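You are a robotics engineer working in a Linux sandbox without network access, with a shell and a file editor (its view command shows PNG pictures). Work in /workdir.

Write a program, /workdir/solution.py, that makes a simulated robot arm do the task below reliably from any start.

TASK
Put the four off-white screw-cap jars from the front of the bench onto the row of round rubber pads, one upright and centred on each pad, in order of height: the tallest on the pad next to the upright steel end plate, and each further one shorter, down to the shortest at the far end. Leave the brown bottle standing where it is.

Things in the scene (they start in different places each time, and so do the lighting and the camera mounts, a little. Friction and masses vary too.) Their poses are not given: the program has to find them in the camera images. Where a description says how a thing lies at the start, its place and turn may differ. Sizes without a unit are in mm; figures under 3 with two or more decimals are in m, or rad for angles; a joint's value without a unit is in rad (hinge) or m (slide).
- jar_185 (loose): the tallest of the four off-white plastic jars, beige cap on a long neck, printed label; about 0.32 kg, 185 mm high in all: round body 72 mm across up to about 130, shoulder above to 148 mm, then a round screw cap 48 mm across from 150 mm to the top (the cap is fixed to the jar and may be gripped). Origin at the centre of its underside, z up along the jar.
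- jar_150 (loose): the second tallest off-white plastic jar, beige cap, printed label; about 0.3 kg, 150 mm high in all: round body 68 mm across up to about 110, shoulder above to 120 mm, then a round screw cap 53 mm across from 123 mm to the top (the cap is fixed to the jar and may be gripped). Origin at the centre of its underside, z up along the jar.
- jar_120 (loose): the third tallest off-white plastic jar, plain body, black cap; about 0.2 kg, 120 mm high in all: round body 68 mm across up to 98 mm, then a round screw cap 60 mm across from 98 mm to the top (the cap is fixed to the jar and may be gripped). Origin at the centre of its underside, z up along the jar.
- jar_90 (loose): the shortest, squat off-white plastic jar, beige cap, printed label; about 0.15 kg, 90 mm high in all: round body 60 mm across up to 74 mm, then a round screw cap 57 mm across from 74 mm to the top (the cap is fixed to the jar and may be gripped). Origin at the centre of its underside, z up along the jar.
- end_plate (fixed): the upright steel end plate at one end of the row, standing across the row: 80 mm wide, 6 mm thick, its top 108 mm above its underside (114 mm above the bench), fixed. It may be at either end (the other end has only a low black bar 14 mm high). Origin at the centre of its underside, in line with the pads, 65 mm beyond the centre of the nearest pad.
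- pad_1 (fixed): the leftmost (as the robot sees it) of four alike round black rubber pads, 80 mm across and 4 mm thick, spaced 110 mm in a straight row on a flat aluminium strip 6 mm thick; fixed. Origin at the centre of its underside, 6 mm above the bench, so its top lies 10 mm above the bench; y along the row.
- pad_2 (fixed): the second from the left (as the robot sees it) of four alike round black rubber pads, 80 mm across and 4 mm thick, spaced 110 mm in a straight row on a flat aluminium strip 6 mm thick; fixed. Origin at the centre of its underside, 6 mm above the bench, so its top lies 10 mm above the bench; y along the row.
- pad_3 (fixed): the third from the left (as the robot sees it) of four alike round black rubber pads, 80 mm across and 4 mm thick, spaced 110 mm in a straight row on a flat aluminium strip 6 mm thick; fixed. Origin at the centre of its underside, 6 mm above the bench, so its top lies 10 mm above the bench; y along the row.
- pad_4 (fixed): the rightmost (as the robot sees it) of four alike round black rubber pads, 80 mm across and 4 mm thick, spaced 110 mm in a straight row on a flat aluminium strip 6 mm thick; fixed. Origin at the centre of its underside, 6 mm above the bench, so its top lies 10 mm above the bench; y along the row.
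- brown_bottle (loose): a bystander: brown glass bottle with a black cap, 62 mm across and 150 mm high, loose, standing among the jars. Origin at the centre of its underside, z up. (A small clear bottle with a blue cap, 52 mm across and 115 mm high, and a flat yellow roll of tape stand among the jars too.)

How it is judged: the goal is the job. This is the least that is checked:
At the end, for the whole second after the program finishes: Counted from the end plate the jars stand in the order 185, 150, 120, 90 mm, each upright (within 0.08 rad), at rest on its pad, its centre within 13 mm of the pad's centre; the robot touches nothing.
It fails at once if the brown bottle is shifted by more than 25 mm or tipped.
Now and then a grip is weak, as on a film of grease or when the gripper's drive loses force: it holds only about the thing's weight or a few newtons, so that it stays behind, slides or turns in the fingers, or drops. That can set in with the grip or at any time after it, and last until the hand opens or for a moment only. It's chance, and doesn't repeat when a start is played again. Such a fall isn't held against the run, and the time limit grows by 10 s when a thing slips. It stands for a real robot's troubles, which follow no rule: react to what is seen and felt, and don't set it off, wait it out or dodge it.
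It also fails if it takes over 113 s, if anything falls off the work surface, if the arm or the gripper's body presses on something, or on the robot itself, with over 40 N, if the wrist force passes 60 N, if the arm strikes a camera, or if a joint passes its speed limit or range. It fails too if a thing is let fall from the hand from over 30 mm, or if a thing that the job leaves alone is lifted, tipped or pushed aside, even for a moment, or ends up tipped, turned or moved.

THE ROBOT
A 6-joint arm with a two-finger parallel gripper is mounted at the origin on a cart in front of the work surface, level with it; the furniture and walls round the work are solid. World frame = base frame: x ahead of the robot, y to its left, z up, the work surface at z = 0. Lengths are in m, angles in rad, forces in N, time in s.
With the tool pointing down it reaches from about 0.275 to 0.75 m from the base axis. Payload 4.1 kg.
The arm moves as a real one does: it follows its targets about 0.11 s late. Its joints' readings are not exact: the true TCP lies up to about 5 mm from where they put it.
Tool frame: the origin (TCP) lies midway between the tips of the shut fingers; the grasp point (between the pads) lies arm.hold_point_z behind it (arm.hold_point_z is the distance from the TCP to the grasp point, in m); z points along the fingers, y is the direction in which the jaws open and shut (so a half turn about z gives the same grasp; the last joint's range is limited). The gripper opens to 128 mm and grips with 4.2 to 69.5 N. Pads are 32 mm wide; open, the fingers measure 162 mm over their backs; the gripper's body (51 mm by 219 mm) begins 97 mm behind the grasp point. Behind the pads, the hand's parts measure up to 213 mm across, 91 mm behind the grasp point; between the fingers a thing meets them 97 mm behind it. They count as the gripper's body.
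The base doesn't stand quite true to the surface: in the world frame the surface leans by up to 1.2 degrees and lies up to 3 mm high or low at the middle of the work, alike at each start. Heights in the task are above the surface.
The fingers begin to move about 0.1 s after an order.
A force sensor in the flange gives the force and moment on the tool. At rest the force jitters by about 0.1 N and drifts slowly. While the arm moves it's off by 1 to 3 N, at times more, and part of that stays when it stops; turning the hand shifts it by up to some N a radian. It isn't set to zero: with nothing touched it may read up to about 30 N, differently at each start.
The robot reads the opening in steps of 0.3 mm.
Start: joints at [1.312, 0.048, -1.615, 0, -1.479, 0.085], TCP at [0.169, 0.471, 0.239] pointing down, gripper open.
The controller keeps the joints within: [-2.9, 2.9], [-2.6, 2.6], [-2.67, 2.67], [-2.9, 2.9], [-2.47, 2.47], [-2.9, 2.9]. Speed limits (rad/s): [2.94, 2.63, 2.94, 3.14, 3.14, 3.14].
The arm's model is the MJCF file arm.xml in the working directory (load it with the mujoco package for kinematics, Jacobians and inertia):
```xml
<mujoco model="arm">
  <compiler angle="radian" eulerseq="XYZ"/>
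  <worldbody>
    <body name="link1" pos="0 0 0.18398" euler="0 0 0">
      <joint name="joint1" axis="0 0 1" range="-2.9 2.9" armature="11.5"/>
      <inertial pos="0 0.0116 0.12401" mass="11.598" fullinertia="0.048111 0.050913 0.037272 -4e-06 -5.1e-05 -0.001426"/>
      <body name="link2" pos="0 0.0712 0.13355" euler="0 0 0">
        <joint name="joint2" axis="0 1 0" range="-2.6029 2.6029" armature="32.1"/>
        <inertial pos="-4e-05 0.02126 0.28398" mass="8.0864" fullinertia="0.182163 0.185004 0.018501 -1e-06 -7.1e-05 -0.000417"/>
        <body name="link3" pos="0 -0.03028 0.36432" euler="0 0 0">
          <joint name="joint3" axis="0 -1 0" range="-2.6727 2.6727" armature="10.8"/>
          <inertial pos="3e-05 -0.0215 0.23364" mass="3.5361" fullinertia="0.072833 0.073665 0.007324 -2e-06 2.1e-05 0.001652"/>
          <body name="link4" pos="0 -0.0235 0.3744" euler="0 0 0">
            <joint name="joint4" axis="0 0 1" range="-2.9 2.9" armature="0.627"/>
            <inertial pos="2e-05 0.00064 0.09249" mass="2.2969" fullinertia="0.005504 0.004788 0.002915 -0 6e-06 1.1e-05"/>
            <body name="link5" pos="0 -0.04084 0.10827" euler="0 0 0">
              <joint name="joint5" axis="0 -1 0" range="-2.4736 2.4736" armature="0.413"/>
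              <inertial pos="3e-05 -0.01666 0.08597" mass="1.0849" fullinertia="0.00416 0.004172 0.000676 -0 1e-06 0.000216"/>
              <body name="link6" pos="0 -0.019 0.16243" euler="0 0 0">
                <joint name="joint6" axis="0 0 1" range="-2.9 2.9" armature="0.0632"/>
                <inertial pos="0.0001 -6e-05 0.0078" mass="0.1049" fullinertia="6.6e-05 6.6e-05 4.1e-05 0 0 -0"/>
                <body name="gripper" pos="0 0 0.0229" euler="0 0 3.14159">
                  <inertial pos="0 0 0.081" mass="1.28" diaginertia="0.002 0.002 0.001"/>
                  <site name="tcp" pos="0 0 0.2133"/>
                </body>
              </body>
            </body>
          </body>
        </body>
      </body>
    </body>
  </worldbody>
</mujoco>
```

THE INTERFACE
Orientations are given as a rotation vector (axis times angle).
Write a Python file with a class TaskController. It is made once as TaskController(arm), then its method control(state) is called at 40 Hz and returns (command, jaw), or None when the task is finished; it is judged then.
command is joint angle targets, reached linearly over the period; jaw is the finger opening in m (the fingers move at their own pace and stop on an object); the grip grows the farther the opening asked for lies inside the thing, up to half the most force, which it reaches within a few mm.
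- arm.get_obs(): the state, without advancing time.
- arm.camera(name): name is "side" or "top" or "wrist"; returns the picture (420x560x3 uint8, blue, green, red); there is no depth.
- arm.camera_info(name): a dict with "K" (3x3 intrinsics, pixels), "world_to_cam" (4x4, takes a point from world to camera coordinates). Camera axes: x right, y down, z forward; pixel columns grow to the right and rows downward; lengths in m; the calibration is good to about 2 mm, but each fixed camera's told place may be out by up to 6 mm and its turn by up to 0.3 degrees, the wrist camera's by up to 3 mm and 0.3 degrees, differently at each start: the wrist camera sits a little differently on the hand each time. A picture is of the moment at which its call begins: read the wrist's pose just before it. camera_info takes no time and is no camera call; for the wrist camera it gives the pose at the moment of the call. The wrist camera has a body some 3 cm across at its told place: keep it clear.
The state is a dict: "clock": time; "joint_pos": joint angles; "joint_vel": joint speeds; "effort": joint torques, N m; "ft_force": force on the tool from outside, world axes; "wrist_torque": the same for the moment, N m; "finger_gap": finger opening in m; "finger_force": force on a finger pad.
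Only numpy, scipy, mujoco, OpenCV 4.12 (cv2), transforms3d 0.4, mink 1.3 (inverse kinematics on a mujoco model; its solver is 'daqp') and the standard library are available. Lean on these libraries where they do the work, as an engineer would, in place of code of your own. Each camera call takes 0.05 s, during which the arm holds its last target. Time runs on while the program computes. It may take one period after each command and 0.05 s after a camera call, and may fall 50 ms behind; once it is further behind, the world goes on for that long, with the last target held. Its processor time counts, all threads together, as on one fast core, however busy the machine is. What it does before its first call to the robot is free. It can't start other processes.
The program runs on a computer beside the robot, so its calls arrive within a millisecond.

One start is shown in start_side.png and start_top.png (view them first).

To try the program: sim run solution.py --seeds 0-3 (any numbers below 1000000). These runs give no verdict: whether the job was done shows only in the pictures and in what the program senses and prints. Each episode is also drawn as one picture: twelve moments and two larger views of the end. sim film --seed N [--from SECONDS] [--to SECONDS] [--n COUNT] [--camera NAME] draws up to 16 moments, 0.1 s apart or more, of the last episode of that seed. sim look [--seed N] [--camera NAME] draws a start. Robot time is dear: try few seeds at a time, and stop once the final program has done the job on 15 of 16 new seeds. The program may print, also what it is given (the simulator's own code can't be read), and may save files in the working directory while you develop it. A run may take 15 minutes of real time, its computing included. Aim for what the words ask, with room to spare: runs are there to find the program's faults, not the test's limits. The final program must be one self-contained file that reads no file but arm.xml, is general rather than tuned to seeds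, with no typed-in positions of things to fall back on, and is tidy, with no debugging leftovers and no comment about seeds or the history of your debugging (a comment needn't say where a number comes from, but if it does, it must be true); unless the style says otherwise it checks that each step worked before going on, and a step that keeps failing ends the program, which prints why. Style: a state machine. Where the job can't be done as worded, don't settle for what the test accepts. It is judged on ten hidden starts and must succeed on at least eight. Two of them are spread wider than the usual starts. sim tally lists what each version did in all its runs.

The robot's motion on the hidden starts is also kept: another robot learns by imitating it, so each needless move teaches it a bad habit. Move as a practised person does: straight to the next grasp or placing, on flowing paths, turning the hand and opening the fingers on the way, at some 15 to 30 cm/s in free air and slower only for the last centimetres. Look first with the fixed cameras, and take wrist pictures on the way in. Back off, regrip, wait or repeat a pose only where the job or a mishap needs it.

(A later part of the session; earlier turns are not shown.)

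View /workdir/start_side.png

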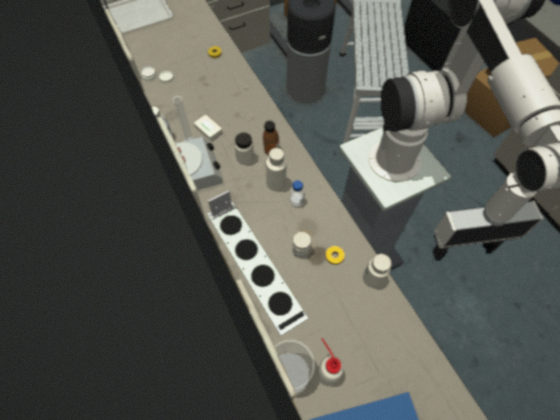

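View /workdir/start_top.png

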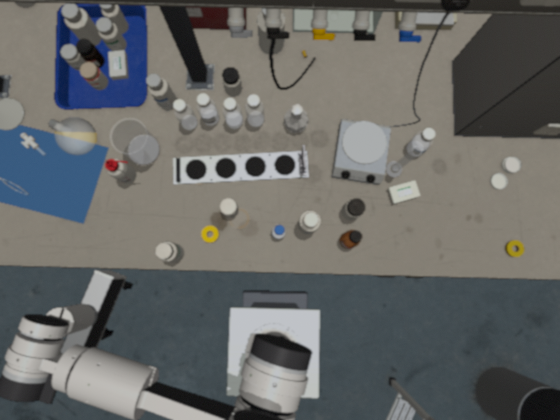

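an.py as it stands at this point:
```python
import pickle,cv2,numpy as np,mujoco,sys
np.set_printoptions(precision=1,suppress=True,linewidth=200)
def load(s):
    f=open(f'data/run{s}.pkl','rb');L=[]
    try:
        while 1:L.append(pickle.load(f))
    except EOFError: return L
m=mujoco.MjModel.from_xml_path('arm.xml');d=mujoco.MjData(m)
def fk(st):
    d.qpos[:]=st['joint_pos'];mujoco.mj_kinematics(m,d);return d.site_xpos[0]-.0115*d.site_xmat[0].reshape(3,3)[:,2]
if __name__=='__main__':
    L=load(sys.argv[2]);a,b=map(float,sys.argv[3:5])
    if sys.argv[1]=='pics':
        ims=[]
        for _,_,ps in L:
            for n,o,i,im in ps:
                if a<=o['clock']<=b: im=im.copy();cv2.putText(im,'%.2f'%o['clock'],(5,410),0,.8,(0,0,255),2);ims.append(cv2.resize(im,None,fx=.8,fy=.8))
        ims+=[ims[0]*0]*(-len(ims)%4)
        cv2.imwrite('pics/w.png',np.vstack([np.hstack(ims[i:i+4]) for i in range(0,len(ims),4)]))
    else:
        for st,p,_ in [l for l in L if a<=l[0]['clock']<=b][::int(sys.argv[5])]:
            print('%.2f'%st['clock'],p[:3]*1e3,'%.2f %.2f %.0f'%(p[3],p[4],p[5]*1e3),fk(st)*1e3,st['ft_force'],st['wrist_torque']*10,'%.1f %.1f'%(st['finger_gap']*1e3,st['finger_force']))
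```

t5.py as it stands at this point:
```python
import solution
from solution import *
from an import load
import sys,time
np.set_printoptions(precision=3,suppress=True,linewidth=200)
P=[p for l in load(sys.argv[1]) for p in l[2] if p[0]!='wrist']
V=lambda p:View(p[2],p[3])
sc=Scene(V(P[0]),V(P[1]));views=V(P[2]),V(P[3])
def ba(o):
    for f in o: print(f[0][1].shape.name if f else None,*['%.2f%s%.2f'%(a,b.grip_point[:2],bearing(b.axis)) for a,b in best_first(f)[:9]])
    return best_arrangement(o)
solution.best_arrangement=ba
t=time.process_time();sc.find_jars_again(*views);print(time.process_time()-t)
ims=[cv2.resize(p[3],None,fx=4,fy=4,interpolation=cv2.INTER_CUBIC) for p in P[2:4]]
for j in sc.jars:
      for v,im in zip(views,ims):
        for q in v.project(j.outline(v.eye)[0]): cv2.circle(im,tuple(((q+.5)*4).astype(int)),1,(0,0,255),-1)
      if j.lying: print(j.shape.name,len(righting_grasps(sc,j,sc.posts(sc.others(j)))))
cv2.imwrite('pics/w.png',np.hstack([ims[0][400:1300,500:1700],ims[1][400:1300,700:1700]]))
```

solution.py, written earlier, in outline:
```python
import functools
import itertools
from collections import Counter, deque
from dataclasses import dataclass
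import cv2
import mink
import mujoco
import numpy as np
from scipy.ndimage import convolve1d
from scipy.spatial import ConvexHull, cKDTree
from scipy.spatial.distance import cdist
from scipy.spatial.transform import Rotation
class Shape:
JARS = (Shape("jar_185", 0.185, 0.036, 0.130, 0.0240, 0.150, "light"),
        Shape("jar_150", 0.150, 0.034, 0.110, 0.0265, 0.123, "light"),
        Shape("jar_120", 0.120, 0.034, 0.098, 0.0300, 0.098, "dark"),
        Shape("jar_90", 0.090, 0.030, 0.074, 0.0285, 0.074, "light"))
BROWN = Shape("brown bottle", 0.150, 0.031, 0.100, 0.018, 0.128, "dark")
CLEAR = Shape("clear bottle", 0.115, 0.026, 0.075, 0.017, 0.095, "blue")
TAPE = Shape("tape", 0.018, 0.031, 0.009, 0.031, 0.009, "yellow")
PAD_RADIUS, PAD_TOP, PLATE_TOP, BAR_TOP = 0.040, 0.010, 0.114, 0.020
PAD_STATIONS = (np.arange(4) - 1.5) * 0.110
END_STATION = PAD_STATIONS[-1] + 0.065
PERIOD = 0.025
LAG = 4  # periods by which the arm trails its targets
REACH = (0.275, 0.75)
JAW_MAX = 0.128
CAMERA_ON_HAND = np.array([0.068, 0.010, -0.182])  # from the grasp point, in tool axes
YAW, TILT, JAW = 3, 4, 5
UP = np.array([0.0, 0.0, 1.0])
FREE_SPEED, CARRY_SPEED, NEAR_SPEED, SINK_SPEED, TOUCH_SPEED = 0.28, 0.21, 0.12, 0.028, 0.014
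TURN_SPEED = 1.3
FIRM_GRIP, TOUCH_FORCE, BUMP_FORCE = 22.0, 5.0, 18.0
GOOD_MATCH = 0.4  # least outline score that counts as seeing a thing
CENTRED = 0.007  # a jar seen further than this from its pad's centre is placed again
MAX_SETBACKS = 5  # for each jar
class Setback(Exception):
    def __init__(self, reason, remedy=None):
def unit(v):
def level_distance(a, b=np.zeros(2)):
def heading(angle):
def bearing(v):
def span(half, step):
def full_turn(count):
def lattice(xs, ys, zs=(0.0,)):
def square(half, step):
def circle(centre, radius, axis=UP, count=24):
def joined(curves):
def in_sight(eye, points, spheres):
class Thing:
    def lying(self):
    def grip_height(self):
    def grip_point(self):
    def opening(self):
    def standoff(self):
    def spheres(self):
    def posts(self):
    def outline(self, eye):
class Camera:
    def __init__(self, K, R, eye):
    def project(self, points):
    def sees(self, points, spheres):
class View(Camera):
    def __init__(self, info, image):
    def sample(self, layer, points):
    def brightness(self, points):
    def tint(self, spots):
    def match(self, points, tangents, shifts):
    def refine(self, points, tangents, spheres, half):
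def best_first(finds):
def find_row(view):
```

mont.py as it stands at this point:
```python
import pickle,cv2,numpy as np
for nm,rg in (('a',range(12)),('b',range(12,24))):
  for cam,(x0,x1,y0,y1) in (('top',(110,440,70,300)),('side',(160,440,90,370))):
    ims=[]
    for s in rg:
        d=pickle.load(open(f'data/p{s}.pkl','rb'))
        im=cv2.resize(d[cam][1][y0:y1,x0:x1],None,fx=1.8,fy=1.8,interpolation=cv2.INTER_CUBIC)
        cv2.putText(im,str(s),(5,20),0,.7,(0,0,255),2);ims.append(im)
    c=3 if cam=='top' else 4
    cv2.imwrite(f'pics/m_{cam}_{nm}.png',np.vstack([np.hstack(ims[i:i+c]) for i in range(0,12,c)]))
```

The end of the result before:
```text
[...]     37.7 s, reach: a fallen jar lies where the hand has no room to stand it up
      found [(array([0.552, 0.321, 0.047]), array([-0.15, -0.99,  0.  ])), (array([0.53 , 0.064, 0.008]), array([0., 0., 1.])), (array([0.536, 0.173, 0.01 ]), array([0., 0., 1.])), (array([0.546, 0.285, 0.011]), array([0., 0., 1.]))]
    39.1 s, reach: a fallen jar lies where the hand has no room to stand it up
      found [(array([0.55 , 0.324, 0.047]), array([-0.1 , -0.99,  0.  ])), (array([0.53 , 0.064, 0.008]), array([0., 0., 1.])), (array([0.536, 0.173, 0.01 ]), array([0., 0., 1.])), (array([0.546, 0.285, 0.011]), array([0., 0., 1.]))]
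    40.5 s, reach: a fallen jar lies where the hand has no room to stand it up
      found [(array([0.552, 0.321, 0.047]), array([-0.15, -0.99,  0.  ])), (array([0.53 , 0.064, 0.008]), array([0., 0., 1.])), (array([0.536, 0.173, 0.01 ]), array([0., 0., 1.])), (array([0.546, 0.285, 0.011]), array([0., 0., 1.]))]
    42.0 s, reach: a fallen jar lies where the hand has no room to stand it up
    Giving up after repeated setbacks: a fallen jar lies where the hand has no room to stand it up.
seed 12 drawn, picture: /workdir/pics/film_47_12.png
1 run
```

```bash
cd /workdir; cp data/run5.pkl data/runB.pkl; cp data/run12.pkl data/runC.pkl; cp data/run8.pkl data/runD.pkl; python an.py log 8 26.9 28 1; OMP_NUM_THREADS=1 python t5.py B; cp pics/w.png pics/w2.png; OMP_NUM_THREADS=1 python t5.py C
```

View /workdir/pics/film_45_8.png

View /workdir/pics/w2.png

View /workdir/pics/film_47_12.png

```text
26.92 [ 546.  -339.7   89.6] 1.08 0.00 45 [ 523.1 -349.9   88. ] [-2.   2.3  3.7] [-0.4  0.8 -0.1] 58.4 34.7
26.94 [ 550.7 -337.4   89.8] 1.08 0.00 45 [ 527.9 -347.7   88.1] [-0.9  0.5  4.4] [-0.5  0.9 -0.1] 58.4 34.7
26.97 [ 555.4 -335.    90.1] 1.08 0.00 45 [ 532.6 -345.5   88.4] [-1.7  0.5  2.5] [-0.5  0.8 -0.1] 58.4 34.7
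26.99 [ 560.  -332.7   90.3] 1.08 0.00 45 [ 537.4 -343.3   88.7] [-0.9  1.6  3.8] [-0.5  0.8 -0.2] 58.4 34.7
27.02 [ 564.7 -330.3   90.6] 1.08 0.00 45 [ 542.2 -341.    89. ] [-1.1  1.4  4. ] [-0.5  0.9 -0.1] 58.4 34.7
27.04 [ 569.3 -327.8   90.8] 1.07 0.00 45 [ 547.  -338.8   89.2] [-1.  -0.3  3.6] [-0.6  0.8 -0.2] 58.4 34.7
27.07 [ 573.9 -325.3   91. ] 1.07 0.00 45 [ 551.7 -336.5   89.5] [-0.4 -1.4  3.2] [-0.6  0.9 -0.1] 58.4 34.7
27.09 [ 578.5 -322.7   91.3] 1.07 0.00 45 [ 556.4 -334.2   89.8] [-0.1 -1.6  4.3] [-0.6  0.9 -0.1] 58.4 34.7
27.12 [ 583.  -320.1   91.5] 1.07 0.00 45 [ 561.1 -331.8   90.1] [2.1 0.3 4.3] [-0.6  0.8 -0.2] 58.4 34.7
27.14 [ 587.5 -317.4   91.8] 1.07 0.00 45 [ 565.8 -329.4   90.3] [1.1 0.7 3.2] [-0.6  0.8 -0.1] 58.4 34.7
27.17 [ 591.9 -314.6   92. ] 1.07 0.00 45 [ 570.4 -327.    90.6] [0.2 0.8 3.4] [-0.6  0.7 -0.2] 58.4 34.7
27.19 [ 595.3 -312.6   92.2] 1.07 0.00 45 [ 573.4 -324.    90.6] [-22.4   3.    6.7] [ 5.7 58.1 -0.3] 58.4 34.8
27.22 [ 597.5 -311.2   92.3] 1.07 0.00 45 [ 575.5 -320.8   90.7] [-25.9   3.8   8.7] [ 9.2 66.  -0.8] 58.4 34.8
27.24 [ 598.6 -310.5   92.4] 1.07 0.00 45 [ 577.7 -317.7   90.5] [-36.4   4.3  20.1] [-2.  89.2 -6.3] 58.4 43.3
27.27 [ 598.6 -310.5   92.4] 1.07 0.00 45 [ 579.3 -315.8   90.7] [-52.5  -5.9  35.4] [-18.9 122.8 -10.5] 58.4 51.4
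27.29 [ 598.6 -310.5   92.4] 1.07 0.00 45 [ 580.5 -314.6   90.9] [-61.2  -5.2  41.2] [-17.2 142.4 -12. ] 58.4 55.1
jar_185 0.95[ 0.64  -0.061]0.00 0.60[ 0.592 -0.17 ]0.16 0.58[ 0.592 -0.168]0.10 0.58[ 0.588 -0.172]-2.82 0.58[ 0.588 -0.172]-2.83 0.56[ 0.586 -0.162]0.32
jar_150 0.83[ 0.639 -0.062]0.00 0.64[ 0.574 -0.176]0.26 0.63[ 0.576 -0.176]-2.82 0.63[ 0.576 -0.176]-2.83 0.61[ 0.576 -0.176]0.32 0.60[ 0.574 -0.174]0.10 0.56[ 0.334 -0.312]-2.41 0.56[ 0.334 -0.312]-2.40
jar_120 1.00[0.647 0.16 ]0.00 0.71[ 0.556 -0.182]0.16 0.69[ 0.554 -0.182]0.10 0.66[ 0.344 -0.302]-2.41 0.66[ 0.344 -0.302]-2.40 0.63[ 0.568 -0.178]0.32 0.60[ 0.568 -0.18 ]-2.93 0.58[ 0.344 -0.3  ]0.68 0.58[ 0.35  -0.304]0.89
3.7057213
jar_150 0
jar_185 0.58[0.511 0.264]0.00 0.53[0.556 0.264]-1.63 0.52[0.548 0.264]-1.57 0.51[0.52 0.26]0.00 0.51[0.54 0.26]1.63
jar_120 0.99[0.537 0.183]0.00 0.57[0.554 0.302]1.42 0.56[0.54  0.186]-2.20 0.55[0.548 0.306]1.31 0.55[0.534 0.304]1.63 0.55[0.554 0.3  ]-1.68 0.55[0.542 0.284]-1.52 0.54[0.55  0.306]-1.88 0.53[0.54  0.188]1.00
jar_90 0.83[0.548 0.29 ]0.00 0.68[0.538 0.178]0.89 0.68[0.54  0.178]0.95 0.68[0.538 0.178]-2.30 0.67[0.538 0.178]-2.19 0.66[0.546 0.304]3.14 0.66[0.536 0.176]-2.41 0.65[0.546 0.304]0.00 0.64[0.536 0.306]3.03
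2.076345656
jar_90 0
```

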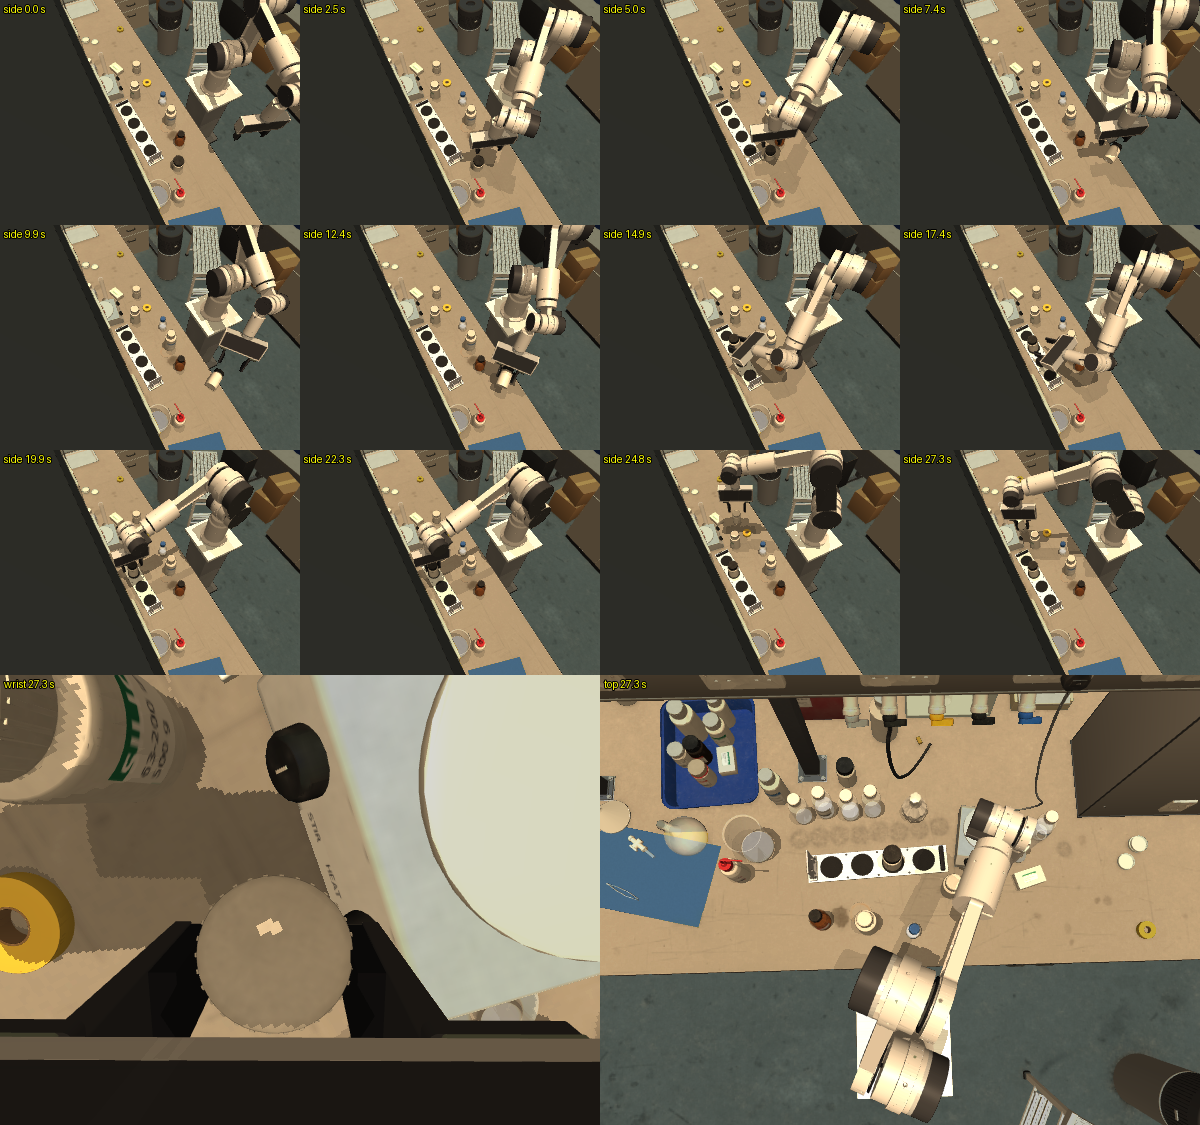

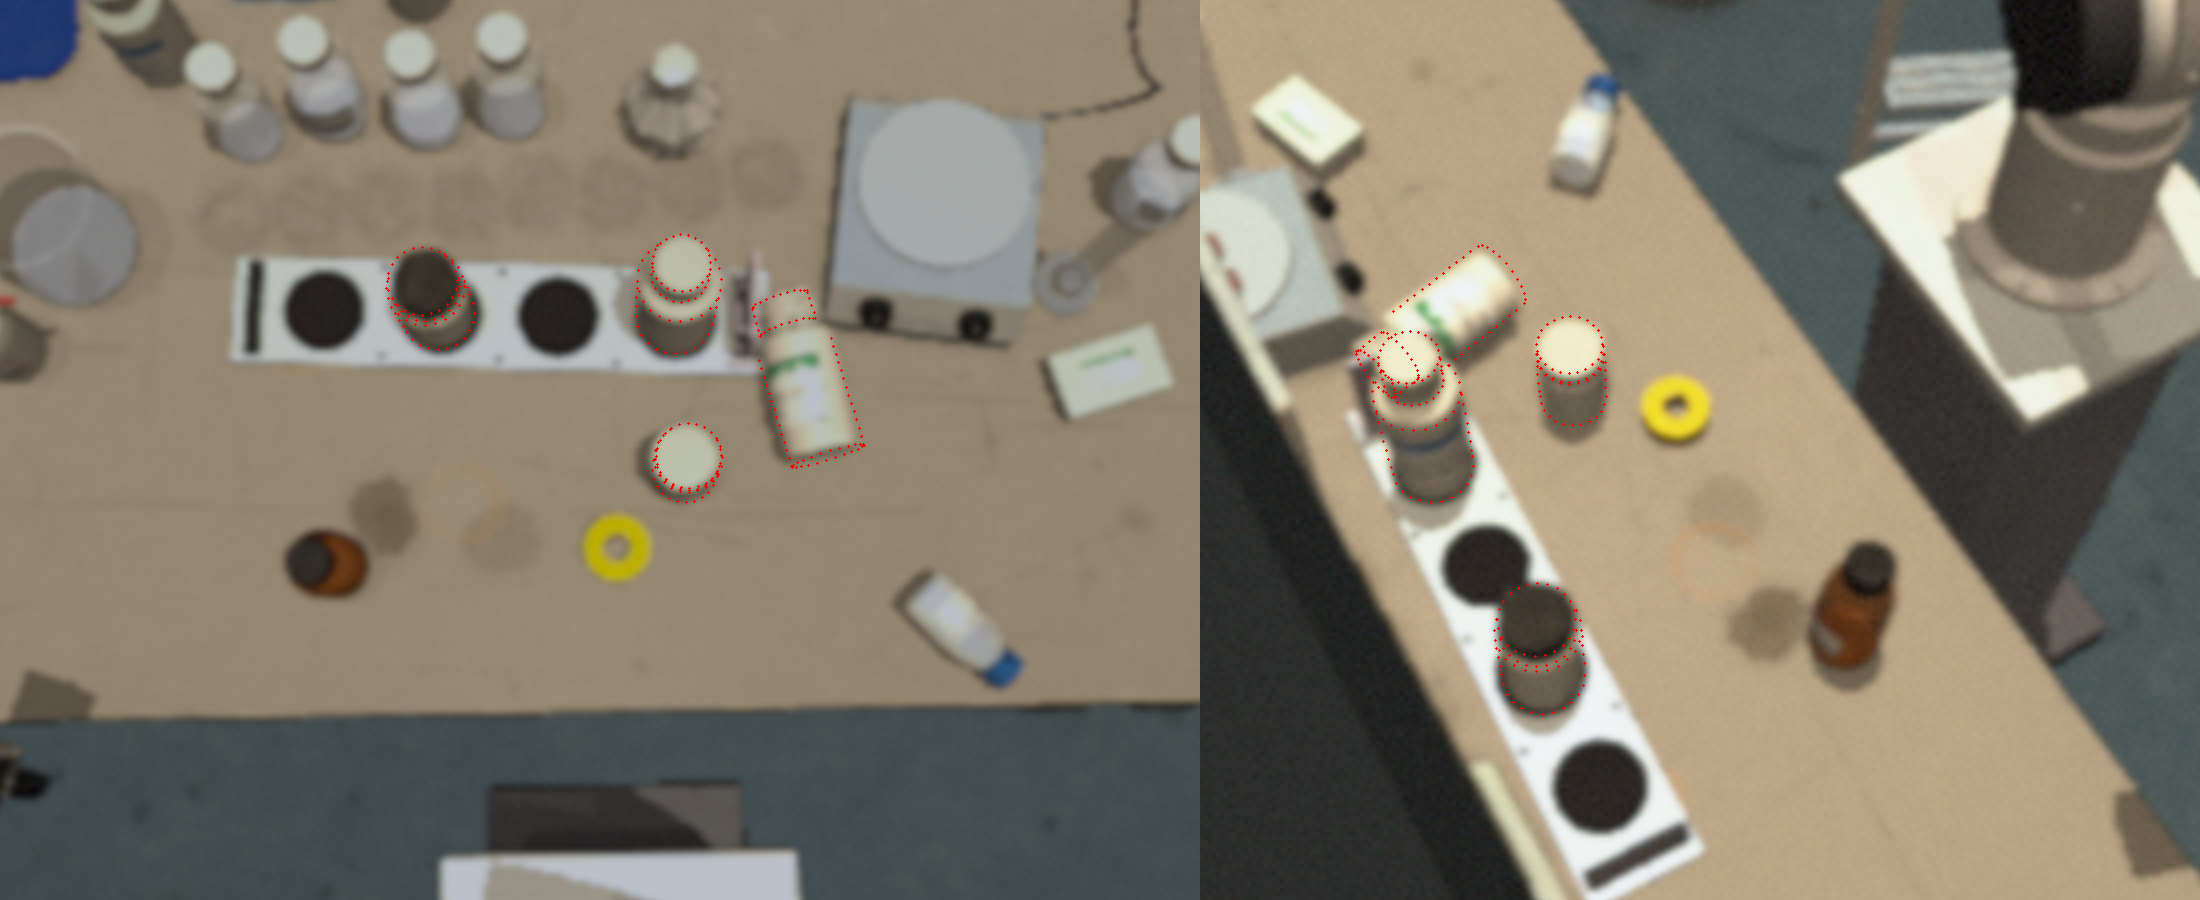

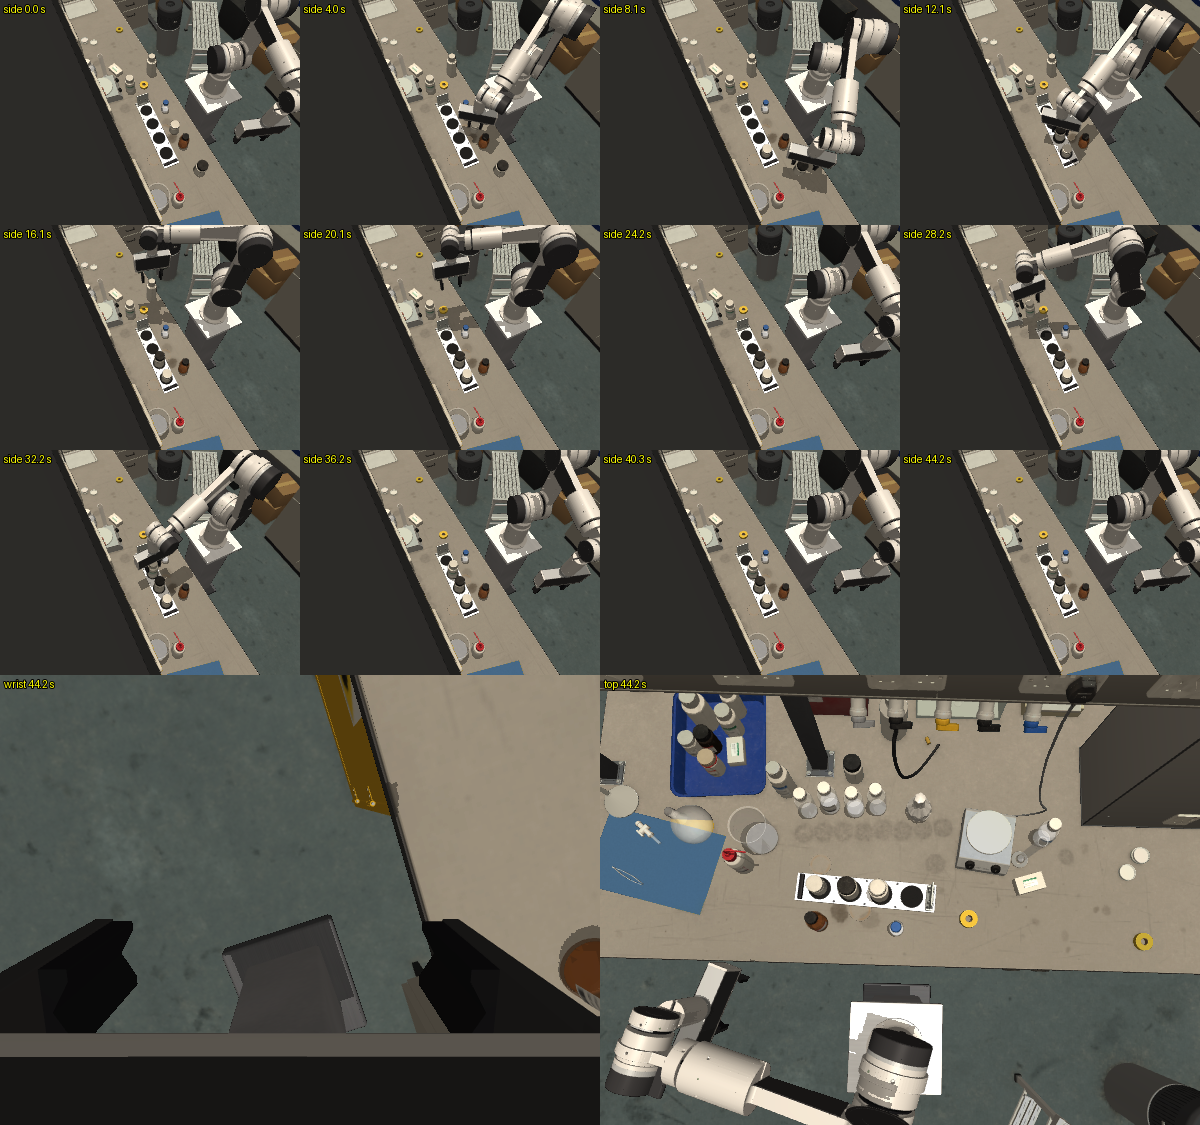

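```bash
cd /workdir; cat > t6.py <<'E'
from solution import *
import pickle
# mean rectified views over the 24 starts, at several heights
xs,ys=np.arange(.92,.45,-.0015),np.arange(.68,-.62,-.0015);rows=[]
V=[[ (View(*d[c]),d[c][1].astype(np.float32)) for c in('top','side')] for d in (pickle.load(open(f'data/p{s}.pkl','rb')) for s in range(24))]
for z in (0,.08,.16,.21,.25):
    P=lattice(xs,ys,[z]).reshape(len(xs),len(ys),3);r=[]
    for c in (0,1):
        im=np.clip((np.median([v[c][0].sample(v[c][1],P) for v in V],axis=0)-50)*1.7,0,255).astype(np.uint8)
        for x in np.arange(.5,.91,.1):
            for y in np.arange(-.6,.61,.1): cv2.drawMarker(im,(int((.68-y)/.0015),int((.92-x)/.0015)),(0,255,0),0,7)
        cv2.putText(im,'z=%.2f'%z,(400,300),0,.6,(0,0,255),2);r.append(im)
    rows.append(np.hstack(r))
cv2.imwrite('pics/w.png',np.vstack(rows))
E
python t6.py
```

View /workdir/pics/w.png

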